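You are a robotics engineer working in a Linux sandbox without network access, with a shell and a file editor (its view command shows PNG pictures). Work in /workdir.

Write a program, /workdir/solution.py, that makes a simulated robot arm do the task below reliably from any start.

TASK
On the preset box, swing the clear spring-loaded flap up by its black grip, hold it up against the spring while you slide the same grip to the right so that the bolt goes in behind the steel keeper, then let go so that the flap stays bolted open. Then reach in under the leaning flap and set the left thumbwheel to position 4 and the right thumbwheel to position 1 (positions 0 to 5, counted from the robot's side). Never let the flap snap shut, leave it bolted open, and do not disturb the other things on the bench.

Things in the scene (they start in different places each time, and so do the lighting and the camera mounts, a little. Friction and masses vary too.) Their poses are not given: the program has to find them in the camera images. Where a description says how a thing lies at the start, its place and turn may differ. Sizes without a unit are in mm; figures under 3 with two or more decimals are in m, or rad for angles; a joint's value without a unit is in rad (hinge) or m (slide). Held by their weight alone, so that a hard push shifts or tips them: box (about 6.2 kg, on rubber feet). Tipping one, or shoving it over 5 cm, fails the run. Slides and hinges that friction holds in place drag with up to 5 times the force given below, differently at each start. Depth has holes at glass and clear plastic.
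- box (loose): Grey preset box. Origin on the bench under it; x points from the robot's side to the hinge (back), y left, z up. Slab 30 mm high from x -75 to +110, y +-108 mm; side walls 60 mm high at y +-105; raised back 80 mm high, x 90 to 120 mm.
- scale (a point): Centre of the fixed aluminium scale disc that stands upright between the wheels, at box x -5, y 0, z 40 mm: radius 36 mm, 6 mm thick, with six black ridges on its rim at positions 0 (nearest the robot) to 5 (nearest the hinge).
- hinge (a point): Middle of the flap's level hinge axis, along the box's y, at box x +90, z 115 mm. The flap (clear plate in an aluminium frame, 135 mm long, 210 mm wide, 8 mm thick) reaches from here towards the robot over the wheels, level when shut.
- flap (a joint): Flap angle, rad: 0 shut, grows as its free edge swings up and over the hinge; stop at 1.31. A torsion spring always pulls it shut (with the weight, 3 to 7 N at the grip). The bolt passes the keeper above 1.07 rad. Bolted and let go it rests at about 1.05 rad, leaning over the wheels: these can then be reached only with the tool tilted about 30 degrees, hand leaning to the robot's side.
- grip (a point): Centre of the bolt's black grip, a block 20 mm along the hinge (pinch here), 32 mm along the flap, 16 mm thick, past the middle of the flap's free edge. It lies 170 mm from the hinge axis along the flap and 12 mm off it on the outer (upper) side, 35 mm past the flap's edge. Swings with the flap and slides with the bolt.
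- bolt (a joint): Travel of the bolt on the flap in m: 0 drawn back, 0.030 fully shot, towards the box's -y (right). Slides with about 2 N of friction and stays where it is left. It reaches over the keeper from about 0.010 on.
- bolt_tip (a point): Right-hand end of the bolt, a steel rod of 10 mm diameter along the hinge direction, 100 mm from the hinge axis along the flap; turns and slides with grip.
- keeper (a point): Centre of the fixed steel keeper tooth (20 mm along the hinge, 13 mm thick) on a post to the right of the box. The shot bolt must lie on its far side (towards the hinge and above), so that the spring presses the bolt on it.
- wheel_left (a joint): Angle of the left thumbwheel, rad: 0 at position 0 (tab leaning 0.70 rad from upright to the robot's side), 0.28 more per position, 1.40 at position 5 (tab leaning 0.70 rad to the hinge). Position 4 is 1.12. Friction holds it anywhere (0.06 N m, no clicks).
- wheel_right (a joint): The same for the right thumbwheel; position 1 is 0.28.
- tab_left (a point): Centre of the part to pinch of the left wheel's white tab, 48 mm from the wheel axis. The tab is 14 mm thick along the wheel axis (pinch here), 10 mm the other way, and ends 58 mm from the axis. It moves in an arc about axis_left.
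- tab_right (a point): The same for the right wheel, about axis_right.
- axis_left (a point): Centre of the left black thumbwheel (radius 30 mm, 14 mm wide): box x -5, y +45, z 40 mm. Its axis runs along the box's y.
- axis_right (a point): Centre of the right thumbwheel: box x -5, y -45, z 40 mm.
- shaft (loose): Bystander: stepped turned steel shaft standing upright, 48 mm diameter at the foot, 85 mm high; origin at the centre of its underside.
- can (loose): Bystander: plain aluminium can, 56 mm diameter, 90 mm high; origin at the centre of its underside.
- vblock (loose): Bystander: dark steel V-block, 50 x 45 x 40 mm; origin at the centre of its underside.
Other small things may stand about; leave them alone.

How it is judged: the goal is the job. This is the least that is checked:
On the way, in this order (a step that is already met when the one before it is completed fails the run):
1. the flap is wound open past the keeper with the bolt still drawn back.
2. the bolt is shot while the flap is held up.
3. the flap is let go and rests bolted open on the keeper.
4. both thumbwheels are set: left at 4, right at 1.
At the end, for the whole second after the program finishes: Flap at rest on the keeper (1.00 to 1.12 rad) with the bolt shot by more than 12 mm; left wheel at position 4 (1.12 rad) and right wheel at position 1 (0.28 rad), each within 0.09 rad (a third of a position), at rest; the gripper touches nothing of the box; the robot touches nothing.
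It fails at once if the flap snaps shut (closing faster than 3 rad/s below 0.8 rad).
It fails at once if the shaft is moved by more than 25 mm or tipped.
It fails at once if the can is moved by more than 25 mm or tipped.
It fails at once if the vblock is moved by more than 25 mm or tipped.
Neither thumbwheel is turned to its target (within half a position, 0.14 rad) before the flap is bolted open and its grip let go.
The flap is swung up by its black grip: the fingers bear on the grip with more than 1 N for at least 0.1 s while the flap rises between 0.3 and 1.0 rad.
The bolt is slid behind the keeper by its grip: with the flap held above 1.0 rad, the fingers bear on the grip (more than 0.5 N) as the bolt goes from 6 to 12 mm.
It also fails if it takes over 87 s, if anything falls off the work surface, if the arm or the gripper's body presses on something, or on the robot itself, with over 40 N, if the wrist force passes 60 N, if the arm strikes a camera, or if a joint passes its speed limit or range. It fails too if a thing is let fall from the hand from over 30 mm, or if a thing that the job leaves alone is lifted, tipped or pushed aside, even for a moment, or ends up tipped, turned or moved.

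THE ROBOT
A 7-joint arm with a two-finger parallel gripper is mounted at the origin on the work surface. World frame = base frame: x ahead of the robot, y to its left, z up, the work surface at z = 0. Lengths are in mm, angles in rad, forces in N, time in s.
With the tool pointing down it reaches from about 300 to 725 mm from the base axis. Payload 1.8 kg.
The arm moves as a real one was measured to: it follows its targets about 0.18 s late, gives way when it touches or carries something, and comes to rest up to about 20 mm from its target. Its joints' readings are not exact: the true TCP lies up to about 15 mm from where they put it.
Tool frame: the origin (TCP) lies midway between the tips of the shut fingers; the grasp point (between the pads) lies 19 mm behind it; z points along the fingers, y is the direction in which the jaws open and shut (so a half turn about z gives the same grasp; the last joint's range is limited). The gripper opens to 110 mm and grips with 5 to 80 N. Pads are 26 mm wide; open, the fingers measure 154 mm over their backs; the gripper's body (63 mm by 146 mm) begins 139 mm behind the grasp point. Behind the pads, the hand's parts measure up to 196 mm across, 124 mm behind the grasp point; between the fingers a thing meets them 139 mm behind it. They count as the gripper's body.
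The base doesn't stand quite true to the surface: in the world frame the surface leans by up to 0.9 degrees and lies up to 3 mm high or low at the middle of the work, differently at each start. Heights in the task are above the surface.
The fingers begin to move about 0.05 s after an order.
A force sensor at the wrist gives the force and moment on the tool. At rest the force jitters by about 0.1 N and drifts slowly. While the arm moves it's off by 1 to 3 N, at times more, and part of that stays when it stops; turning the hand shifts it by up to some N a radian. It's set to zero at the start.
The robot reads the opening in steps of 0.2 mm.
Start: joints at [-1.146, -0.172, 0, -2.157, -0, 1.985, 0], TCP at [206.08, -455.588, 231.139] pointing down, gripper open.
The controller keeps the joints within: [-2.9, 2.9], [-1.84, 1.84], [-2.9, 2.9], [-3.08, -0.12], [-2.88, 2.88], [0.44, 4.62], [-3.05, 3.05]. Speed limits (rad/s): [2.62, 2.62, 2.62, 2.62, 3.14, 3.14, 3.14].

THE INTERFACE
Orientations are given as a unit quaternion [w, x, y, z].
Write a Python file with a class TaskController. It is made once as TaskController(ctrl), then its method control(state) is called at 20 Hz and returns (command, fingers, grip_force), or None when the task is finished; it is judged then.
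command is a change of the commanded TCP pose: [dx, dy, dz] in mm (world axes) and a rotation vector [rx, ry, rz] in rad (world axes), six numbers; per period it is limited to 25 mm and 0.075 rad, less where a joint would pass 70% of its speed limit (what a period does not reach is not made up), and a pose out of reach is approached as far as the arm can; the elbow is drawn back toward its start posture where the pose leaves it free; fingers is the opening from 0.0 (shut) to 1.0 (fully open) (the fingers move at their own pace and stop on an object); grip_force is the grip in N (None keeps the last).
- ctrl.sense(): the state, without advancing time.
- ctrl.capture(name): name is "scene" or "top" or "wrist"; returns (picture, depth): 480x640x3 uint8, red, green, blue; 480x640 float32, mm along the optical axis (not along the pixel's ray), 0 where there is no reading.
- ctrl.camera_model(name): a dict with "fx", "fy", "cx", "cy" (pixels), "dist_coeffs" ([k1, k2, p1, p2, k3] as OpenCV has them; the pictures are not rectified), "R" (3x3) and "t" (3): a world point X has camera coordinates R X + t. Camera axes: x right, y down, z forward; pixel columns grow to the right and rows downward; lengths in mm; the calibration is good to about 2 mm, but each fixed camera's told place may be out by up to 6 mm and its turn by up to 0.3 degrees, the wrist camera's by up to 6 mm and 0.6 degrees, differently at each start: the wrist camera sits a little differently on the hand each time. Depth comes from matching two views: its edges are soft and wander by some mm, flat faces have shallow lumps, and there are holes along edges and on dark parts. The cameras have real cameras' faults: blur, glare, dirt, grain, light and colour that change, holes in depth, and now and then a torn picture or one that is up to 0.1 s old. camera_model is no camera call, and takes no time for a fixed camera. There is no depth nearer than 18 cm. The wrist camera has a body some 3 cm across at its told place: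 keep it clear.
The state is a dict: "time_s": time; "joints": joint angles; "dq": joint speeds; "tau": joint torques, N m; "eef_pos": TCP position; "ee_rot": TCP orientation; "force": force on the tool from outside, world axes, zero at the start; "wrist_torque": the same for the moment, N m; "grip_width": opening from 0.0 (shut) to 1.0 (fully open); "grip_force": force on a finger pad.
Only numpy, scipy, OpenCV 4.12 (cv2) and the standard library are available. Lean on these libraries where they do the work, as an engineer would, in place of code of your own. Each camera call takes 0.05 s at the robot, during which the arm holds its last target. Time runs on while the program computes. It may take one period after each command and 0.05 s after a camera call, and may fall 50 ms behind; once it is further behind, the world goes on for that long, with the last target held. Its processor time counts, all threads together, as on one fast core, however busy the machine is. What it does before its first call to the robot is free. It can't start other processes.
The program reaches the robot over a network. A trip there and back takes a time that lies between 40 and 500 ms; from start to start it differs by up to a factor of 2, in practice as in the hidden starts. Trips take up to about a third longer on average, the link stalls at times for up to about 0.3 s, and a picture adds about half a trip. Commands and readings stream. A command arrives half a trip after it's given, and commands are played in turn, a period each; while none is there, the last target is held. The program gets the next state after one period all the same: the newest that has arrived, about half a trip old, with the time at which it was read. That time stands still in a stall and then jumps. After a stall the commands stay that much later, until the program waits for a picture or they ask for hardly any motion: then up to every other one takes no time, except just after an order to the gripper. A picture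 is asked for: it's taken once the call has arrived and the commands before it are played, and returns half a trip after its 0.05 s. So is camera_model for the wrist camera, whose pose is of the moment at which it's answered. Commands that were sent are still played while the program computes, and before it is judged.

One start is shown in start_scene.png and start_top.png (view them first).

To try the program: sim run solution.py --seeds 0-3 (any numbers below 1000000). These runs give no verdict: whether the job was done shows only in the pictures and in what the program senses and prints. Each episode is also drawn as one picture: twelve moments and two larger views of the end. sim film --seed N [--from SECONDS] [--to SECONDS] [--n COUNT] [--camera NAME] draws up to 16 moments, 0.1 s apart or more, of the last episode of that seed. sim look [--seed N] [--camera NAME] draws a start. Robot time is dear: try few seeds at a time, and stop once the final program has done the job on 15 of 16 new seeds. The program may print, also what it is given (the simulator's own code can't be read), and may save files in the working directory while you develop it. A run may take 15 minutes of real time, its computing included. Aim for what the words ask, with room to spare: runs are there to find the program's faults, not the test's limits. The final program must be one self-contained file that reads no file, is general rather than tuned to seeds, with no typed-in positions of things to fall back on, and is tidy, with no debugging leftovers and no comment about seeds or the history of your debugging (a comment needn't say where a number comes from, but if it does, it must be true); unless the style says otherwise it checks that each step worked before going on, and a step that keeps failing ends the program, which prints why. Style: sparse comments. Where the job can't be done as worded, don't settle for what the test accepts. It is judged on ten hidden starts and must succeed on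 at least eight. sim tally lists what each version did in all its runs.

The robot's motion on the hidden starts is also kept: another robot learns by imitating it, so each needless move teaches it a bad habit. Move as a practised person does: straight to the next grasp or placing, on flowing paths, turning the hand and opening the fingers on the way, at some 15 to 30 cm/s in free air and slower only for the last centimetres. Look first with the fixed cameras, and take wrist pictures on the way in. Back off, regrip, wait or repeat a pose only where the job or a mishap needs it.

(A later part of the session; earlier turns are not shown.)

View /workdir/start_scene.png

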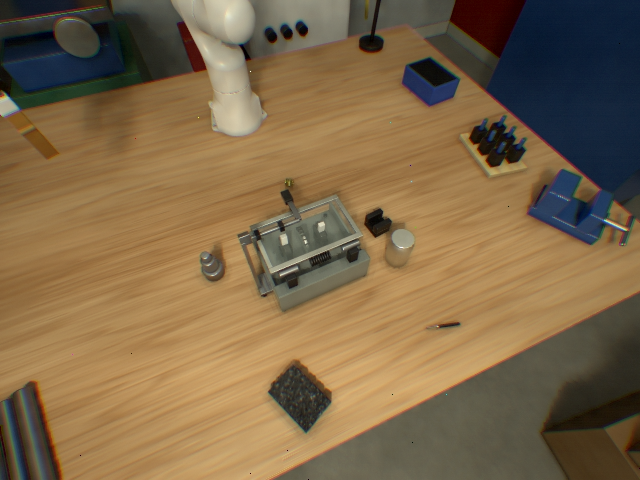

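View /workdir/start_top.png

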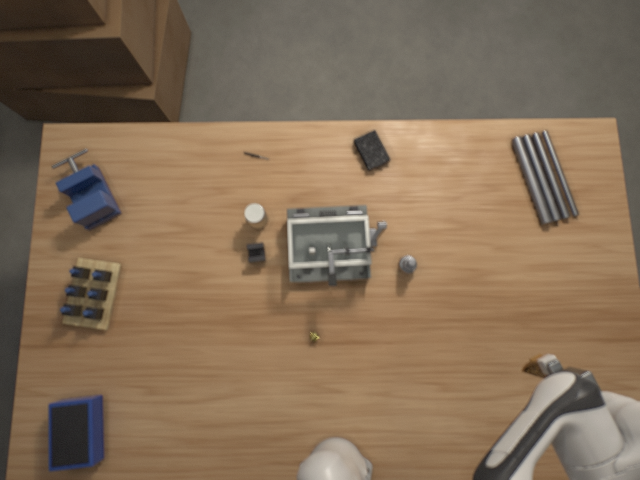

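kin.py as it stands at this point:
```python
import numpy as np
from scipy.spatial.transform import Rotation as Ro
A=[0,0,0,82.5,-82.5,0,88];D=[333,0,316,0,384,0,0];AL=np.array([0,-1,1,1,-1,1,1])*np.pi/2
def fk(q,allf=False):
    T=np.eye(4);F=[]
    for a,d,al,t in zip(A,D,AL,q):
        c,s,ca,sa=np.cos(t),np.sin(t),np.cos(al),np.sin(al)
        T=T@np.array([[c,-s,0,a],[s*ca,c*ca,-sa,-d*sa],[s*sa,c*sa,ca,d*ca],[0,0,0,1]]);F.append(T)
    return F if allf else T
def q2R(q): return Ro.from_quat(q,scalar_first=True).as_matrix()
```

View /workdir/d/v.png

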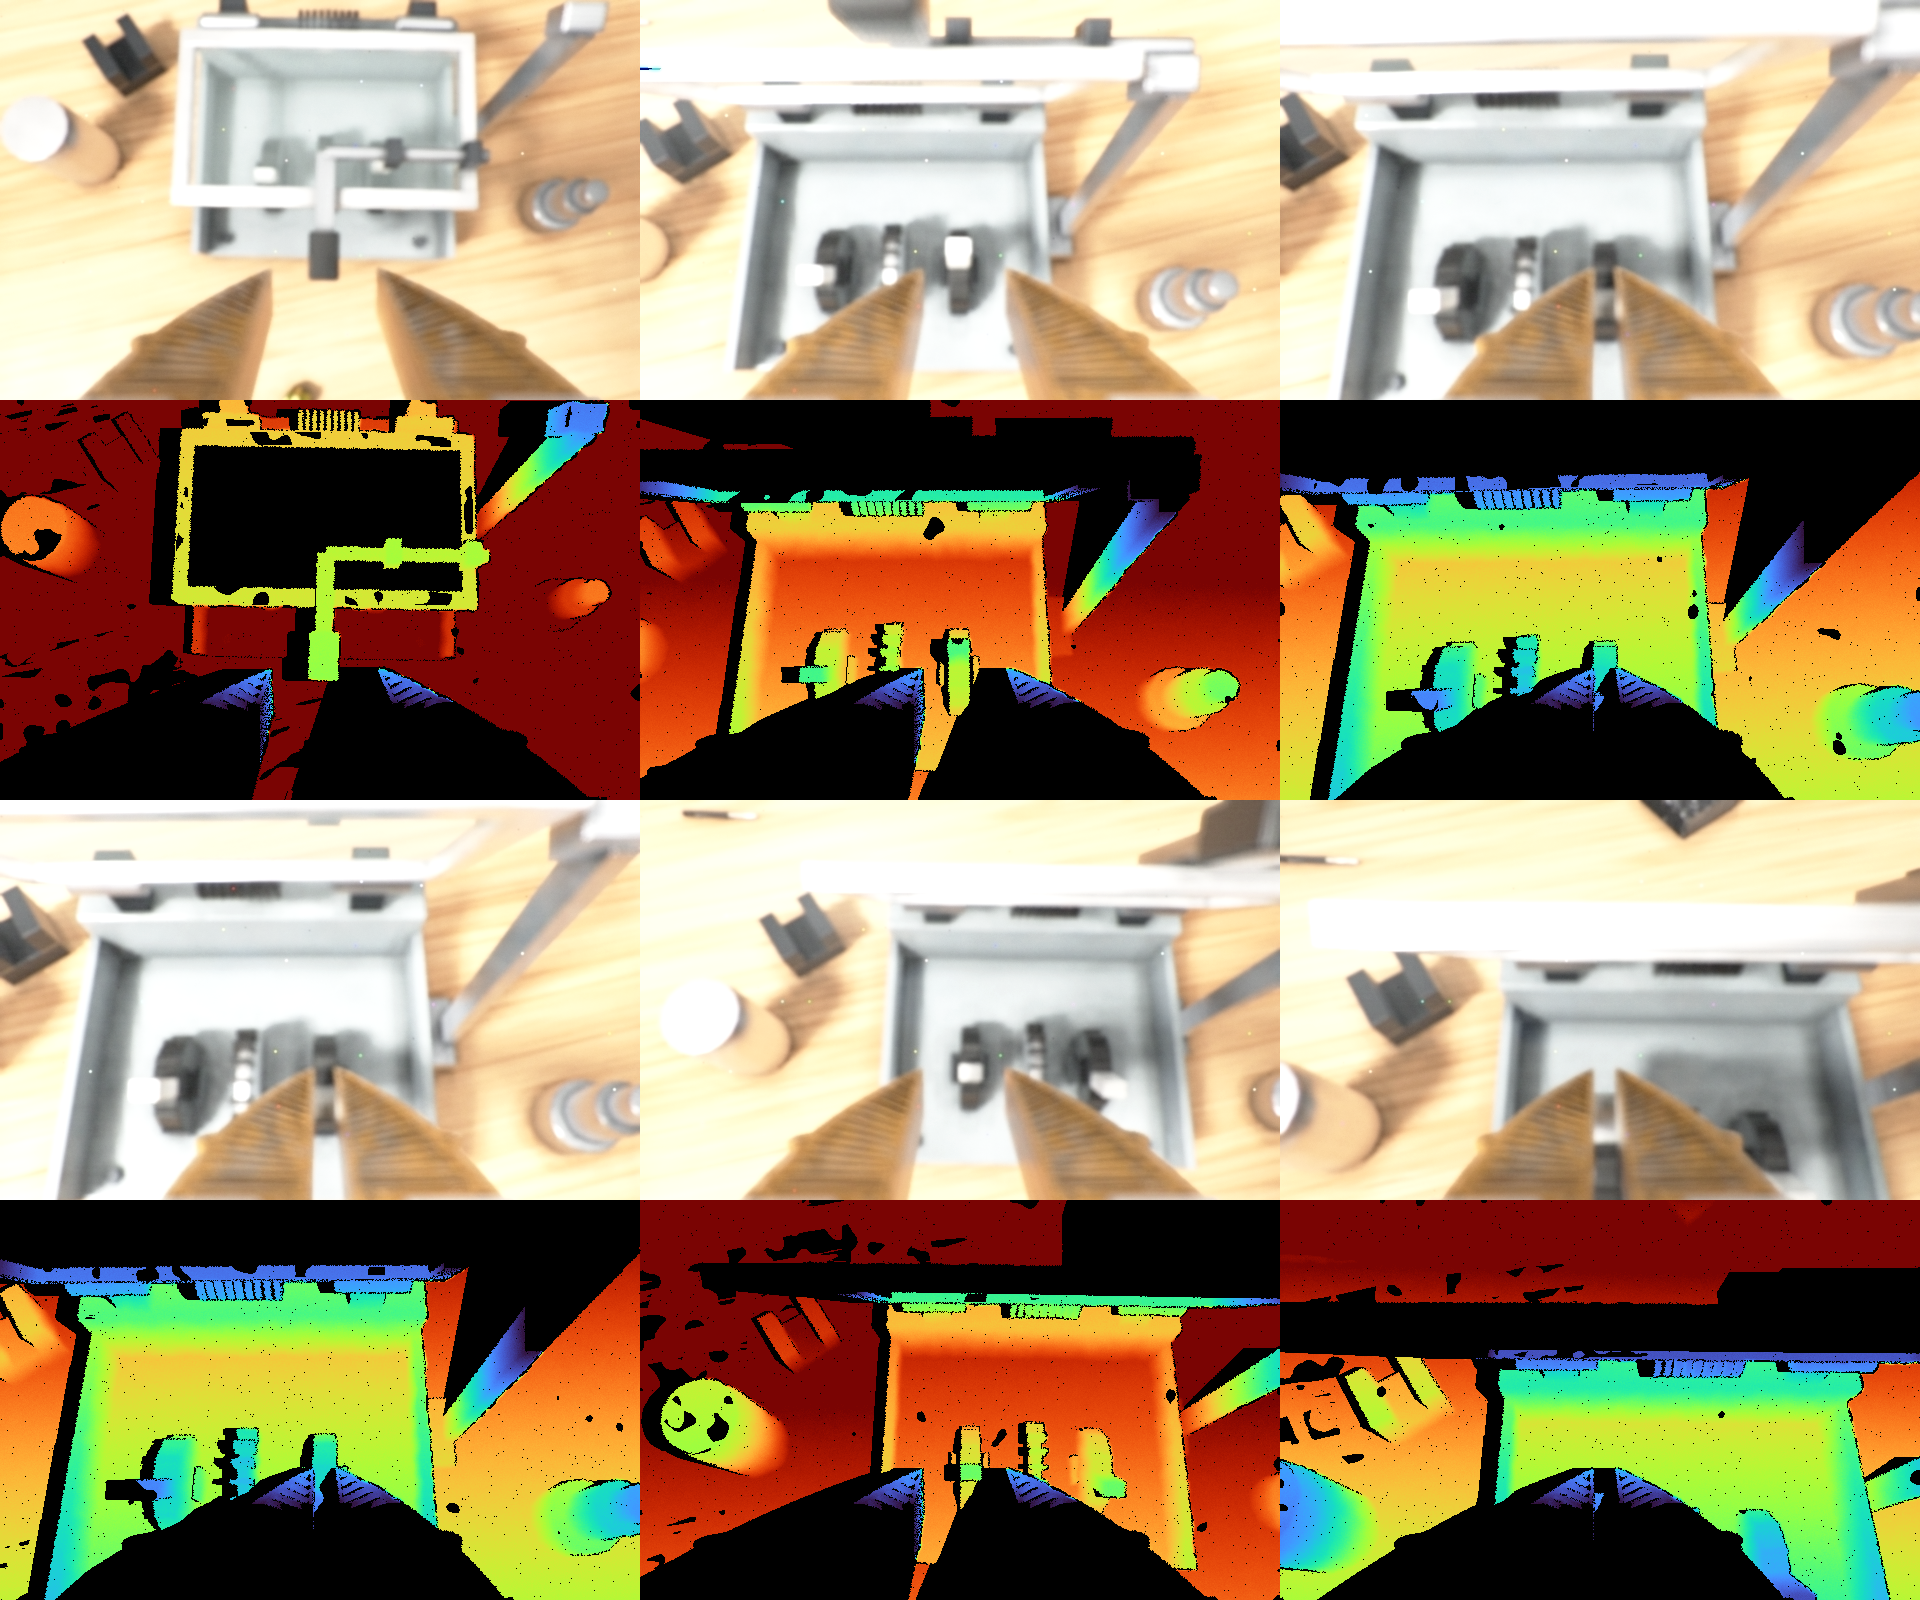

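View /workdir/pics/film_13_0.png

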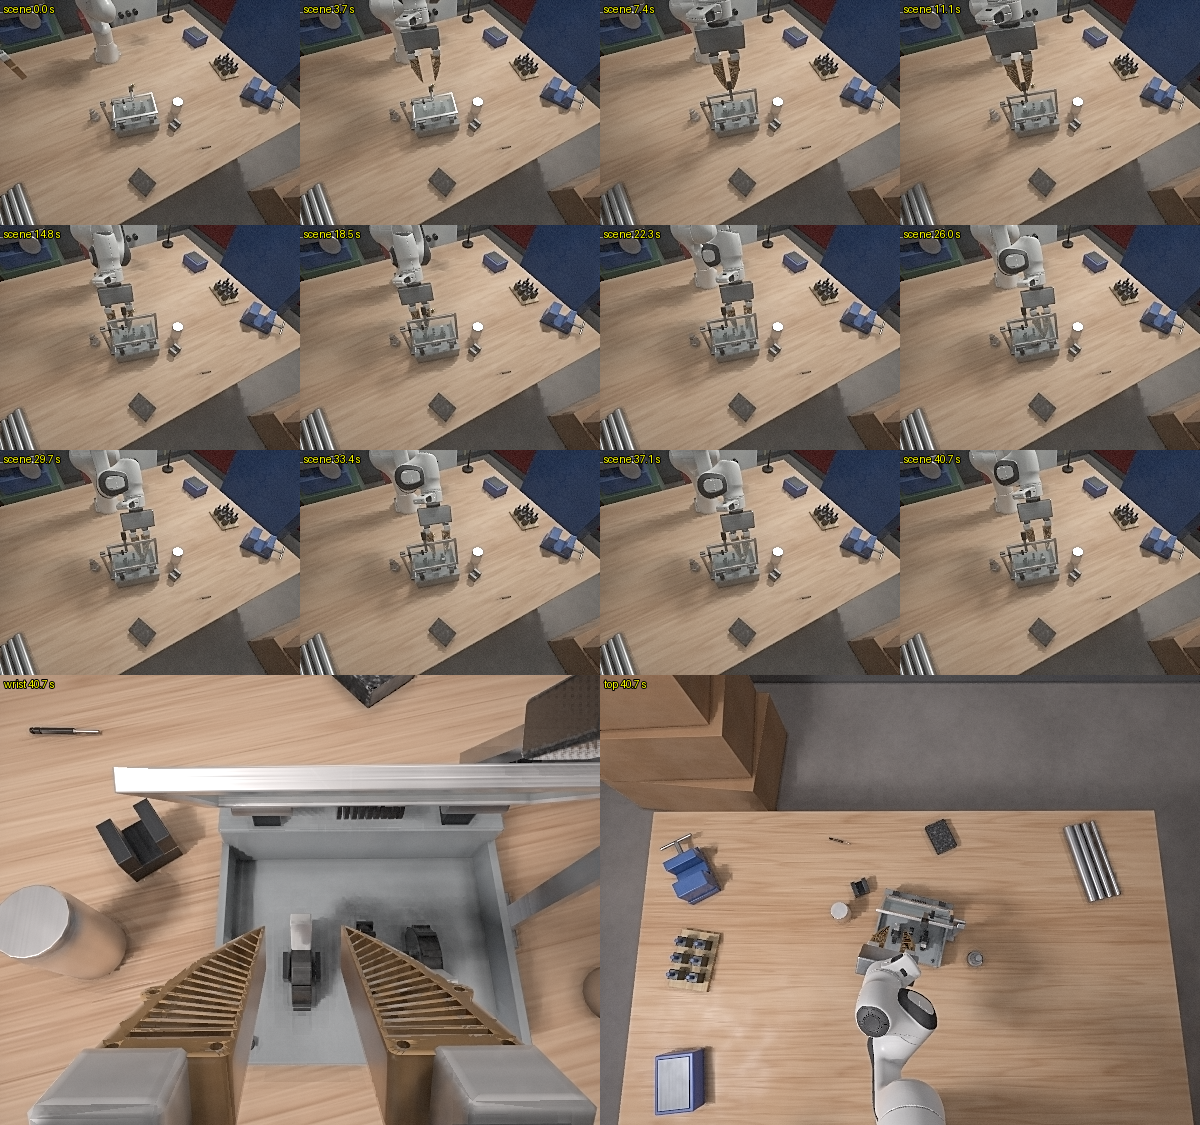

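```bash
cd /workdir; cat > id.py <<'E'
import pickle,sys,numpy as np
from kin import *
np.set_printoptions(precision=2,suppress=True,linewidth=220)
r=pickle.load(open(sys.argv[1],'rb'));L=r['log']
t=np.array([l[1]['time_s'] for l in L]);print(np.round(np.diff(t)*1000).astype(int)[:420])
for l in L[230:520:6]:
    ph,st,tg,sent,ex,F,R,p,TR=l
    print('%.2f'%st['time_s'],ph[-10:],st['joints'],'rot err',np.degrees(Ro.from_matrix(q2R(st['ee_rot'])@TR.T).as_rotvec())@R,'M',st['wrist_torque']@R)
E
python3 id.py d/run_525_-015.pkl
```

```text
[408  58  50  42  50  50  50   8  92  50  58  42  50  50  50  50  58  50  42  58  42  58  50  50  42  58  50  50  50  50  50  42  58  33  58  50  58  50  42  50  50  58  50  42  50  58  50  42  50  42  67  42 300  50
  50  42  58  42  58  50  50  50  50  42  58  50  42  50  58  50  42  58  50  50  50  42  58  50  42  58  50  42  58  42  58  50  33  58  50  58  50  42  58  50  50  42  58  42  50  58  50  42  50  50  58  42  58  50
  50  50  50  50  50  50  42  50  58  50  42  58  42  50  50  50  58  33  67  42  50  50  58  42  58  42  58  42  50  50  58  42  58  42  42  58  50  58  50  42  58  42  58  42  50  50  58  42  50  42  58  58  42  50
  58  42  58  42  50  50  50  50  58  50  50  42  58  42  50   0 100  50  58  50  50  50  50  50  50  33  67  50  50  42  50  58  42  50  58  50  33  67  33  67  42  50  58  50  42  50  58  50  42  58  50  42  58  42
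  50  50  50  58  42  58  33  67  50  50  42  50  50  50  50  58  42  58  42  58  50  50  42  58  50  42  50  58  42  58  42  50  50  50  58  42  58  50  50  42  50  50  50  58  42 283  42  50  58  42  50  58  42  58
  50  42  50  50  50  42  58  58  50  42  58  42  50  50  58  50  50  42  58  50  42  50  50  50  58  50  50  50  50  42  58  50  50  50  50  42  58  50  50  42  58  17   0 125  50  58  50  42  50  58  42  58  33  67
  50  42  50  58  50  50  50  42  50  58  50  42  42  67  42  58  42  58  50  42  58  50  50  42 258  58  50  42  58  42  58  42  50  58 242  58  50  42  50  50  50  50  58  42  58  50  42  50  58  50  50  42  58  50
  50  50  50  50  50  50  42  50  58  42  58 250  42  50  58  42  58  42  58  50  50  42  58  50  42  58  50  50  42  50  42  67  50  33  67  50   8   0   0   0 242  33]
12.10 release [-0.14 -0.38  0.05 -2.41 -0.03  2.39  0.16] rot err [0.66 0.25 0.1 ] M [0.14 0.82 0.06]
12.41 glide [-0.14 -0.4   0.04 -2.44 -0.03  2.39  0.16] rot err [ 0.76  2.08 -0.4 ] M [0.01 0.81 0.01]
12.70 glide [-0.13 -0.47  0.04 -2.52 -0.03  2.41  0.16] rot err [ 0.68  5.38 -0.24] M [-0.    0.65 -0.01]
13.00 glide [-0.13 -0.61  0.05 -2.76 -0.04  2.57  0.16] rot err [0.38 4.8  0.66] M [-0.02  1.07  0.01]
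13.31 glide [-0.17 -0.54  0.08 -2.92 -0.08  2.89  0.21] rot err [0.15 1.35 0.77] M [ 0.01  1.22 -0.  ]
13.61 settle [-0.22 -0.42  0.13 -2.94 -0.11  3.05  0.23] rot err [0.05 0.67 0.65] M [0.02 1.21 0.01]
14.12 heel/glide [-0.23 -0.41  0.13 -2.93 -0.11  3.05  0.23] rot err [0.06 0.49 0.5 ] M [0.07 1.2  0.01]
14.43 heel/glide [-0.27 -0.37  0.17 -2.92 -0.14  3.09  0.25] rot err [-0.6  -0.09  0.16] M [0.06 1.19 0.01]
14.73 heel/glide [-0.5  -0.23  0.37 -2.88 -0.22  3.2   0.32] rot err [-1.25  0.07  0.23] M [ 0.08  1.22 -0.01]
15.03 eel/settle [-0.63 -0.16  0.5  -2.85 -0.24  3.24  0.33] rot err [-0.71  0.61  0.38] M [0.05 1.22 0.  ]
15.33 heel/pinch [-0.64 -0.16  0.51 -2.84 -0.24  3.24  0.34] rot err [-0.64  0.35  0.58] M [0.09 1.2  0.01]
15.63 l/turn_tab [-0.66 -0.16  0.53 -2.84 -0.24  3.24  0.34] rot err [-0.7  -0.52  0.47] M [-0.21  1.97 -0.22]
15.93 l/turn_tab [-0.54 -0.16  0.41 -2.84 -0.23  3.22  0.34] rot err [ 0.12 -2.53 -0.11] M [-0.77 -0.26 -0.38]
16.23 l/turn_tab [-0.42 -0.16  0.29 -2.83 -0.2   3.19  0.31] rot err [ 0.76 -1.95 -0.5 ] M [-0.98 -1.08 -0.44]
16.52 l/turn_tab [-0.41 -0.16  0.28 -2.83 -0.2   3.19  0.31] rot err [ 0.82 -1.91 -0.51] M [-0.91 -1.07 -0.37]
16.83 l/turn_tab [-0.41 -0.16  0.28 -2.83 -0.2   3.19  0.31] rot err [ 0.82 -1.89 -0.51] M [-0.89 -1.51 -0.38]
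17.12 l/turn_tab [-0.41 -0.16  0.28 -2.84 -0.2   3.19  0.31] rot err [ 0.86 -1.98 -0.5 ] M [-1.09 -1.84 -0.49]
17.43 l/turn_tab [-0.41 -0.17  0.28 -2.85 -0.2   3.21  0.31] rot err [ 0.95 -2.35 -0.42] M [-0.98 -2.16 -0.46]
17.73 l/turn_tab [-0.41 -0.17  0.28 -2.87 -0.2   3.22  0.31] rot err [ 1.05 -2.72 -0.35] M [-0.87 -2.35 -0.41]
18.02 l/turn_tab [-0.41 -0.18  0.28 -2.88 -0.2   3.23  0.31] rot err [ 1.03 -2.95 -0.22] M [-0.77 -2.38 -0.39]
18.54 l/turn_tab [-0.42 -0.19  0.29 -2.91 -0.2   3.25  0.31] rot err [ 0.69 -1.83 -0.16] M [-0.63 -2.25 -0.36]
18.83 l/turn_tab [-0.46 -0.2   0.33 -2.92 -0.2   3.28  0.31] rot err [ 0.61 -3.43  0.07] M [-0.65 -2.2  -0.38]
19.33 glide [-0.44 -0.2   0.32 -2.93 -0.2   3.27  0.31] rot err [ 0.47 -2.18  0.1 ] M [0.01 1.17 0.  ]
19.63 glide [-0.41 -0.2   0.3  -2.96 -0.2   3.26  0.31] rot err [0.41 0.02 0.31] M [0.06 1.11 0.  ]
19.94 glide [-0.25 -0.29  0.16 -2.93 -0.18  3.11  0.31] rot err [0.08 0.91 0.16] M [-0.07  1.1  -0.05]
20.24 glide [-0.19 -0.39  0.22 -2.87 -0.16  2.97  0.38] rot err [-0.36 -0.49  0.94] M [-0.04  1.02 -0.03]
20.53 settle [-0.19 -0.38  0.33 -2.84 -0.16  2.95  0.49] rot err [ 0.31 -0.79  1.11] M [0.17 1.15 0.08]
21.03 heel/glide [-0.2  -0.37  0.33 -2.83 -0.17  2.95  0.5 ] rot err [ 0.11 -0.26  0.9 ] M [0.02 1.11 0.01]
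21.34 heel/glide [-0.22 -0.36  0.34 -2.83 -0.22  2.96  0.53] rot err [-0.47  0.04  0.79] M [0.05 1.12 0.01]
21.64 heel/glide [-0.43 -0.26  0.49 -2.81 -0.41  3.05  0.69] rot err [-1.56 -0.29  0.47] M [ 0.08  1.14 -0.02]
21.94 eel/settle [-0.6  -0.17  0.63 -2.77 -0.58  3.09  0.83] rot err [-0.98  0.44  0.3 ] M [ 0.05  1.14 -0.  ]
22.15 eel/settle [-0.61 -0.16  0.64 -2.75 -0.58  3.09  0.83] rot err [-0.64  0.19  0.39] M [0.09 1.09 0.03]
22.53 eel/settle [-0.6  -0.16  0.64 -2.75 -0.58  3.09  0.84] rot err [-0.5  -0.08  0.63] M [ 0.05  1.12 -0.  ]
22.84 eel/settle [-0.58 -0.16  0.62 -2.75 -0.58  3.09  0.84] rot err [-0.26 -0.12  0.69] M [0.06 1.12 0.01]
23.13 heel/pinch [-0.57 -0.16  0.61 -2.75 -0.59  3.09  0.85] rot err [-0.21 -0.2   0.64] M [0.05 1.14 0.01]
23.43 l/turn_tab [-0.56 -0.16  0.59 -2.75 -0.61  3.09  0.86] rot err [-0.34  0.29  0.56] M [0.65 1.62 0.28]
23.73 l/turn_tab [-0.55 -0.16  0.58 -2.75 -0.62  3.09  0.87] rot err [-0.28  1.97  0.53] M [0.32 0.36 0.14]
24.04 l/turn_tab [-0.58 -0.16  0.59 -2.74 -0.74  3.09  0.97] rot err [-0.76  4.15  0.52] M [-0.12  2.28 -0.14]
24.34 l/turn_tab [-0.79 -0.16  0.75 -2.7  -1.17  3.12  1.36] rot err [-1.78  2.05  0.79] M [ 0.08  2.81 -0.11]
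24.64 l/turn_tab [-0.82 -0.09  0.76 -2.61 -1.52  3.1   1.67] rot err [-1.1   0.07  0.72] M [-0.29  2.59 -0.3 ]
24.93 l/turn_tab [-0.77 -0.04  0.7  -2.58 -1.56  3.08  1.69] rot err [-0.54  0.16  0.6 ] M [-0.38  2.4  -0.29]
25.61 l/turn_tab [-0.63 -0.    0.56 -2.55 -1.58  3.06  1.7 ] rot err [-0.46 -0.06  0.18] M [-0.4   2.28 -0.31]
25.78 l/turn_tab [-0.62  0.    0.55 -2.55 -1.6   3.06  1.71] rot err [-0.54 -0.65  0.37] M [-0.12  1.92 -0.18]
26.22 l/turn_tab [-0.57  0.    0.49 -2.55 -1.59  3.06  1.71] rot err [-0.27 -0.59 -0.05] M [-0.47  2.36 -0.32]
26.52 l/turn_tab [-0.52  0.    0.45 -2.55 -1.58  3.06  1.7 ] rot err [-0.08 -0.45 -0.36] M [-0.57  2.03 -0.34]
26.82 l/turn_tab [-0.47  0.    0.4  -2.55 -1.56  3.06  1.69] rot err [-0.06 -0.32 -0.43] M [-0.43  1.55 -0.24]
26.92 l/turn_tab [-0.46  0.    0.39 -2.55 -1.55  3.06  1.68] rot err [-0.06 -0.27 -0.45] M [-0.35  1.39 -0.19]
27.42 l/turn_tab [-0.4  -0.    0.33 -2.56 -1.53  3.06  1.66] rot err [-0.05 -0.06 -0.52] M [-0.1   0.68 -0.02]
27.72 l/turn_tab [-0.37 -0.01  0.3  -2.56 -1.51  3.06  1.64] rot err [-0.08 -0.02 -0.59] M [ 0.    0.44 -0.01]
```

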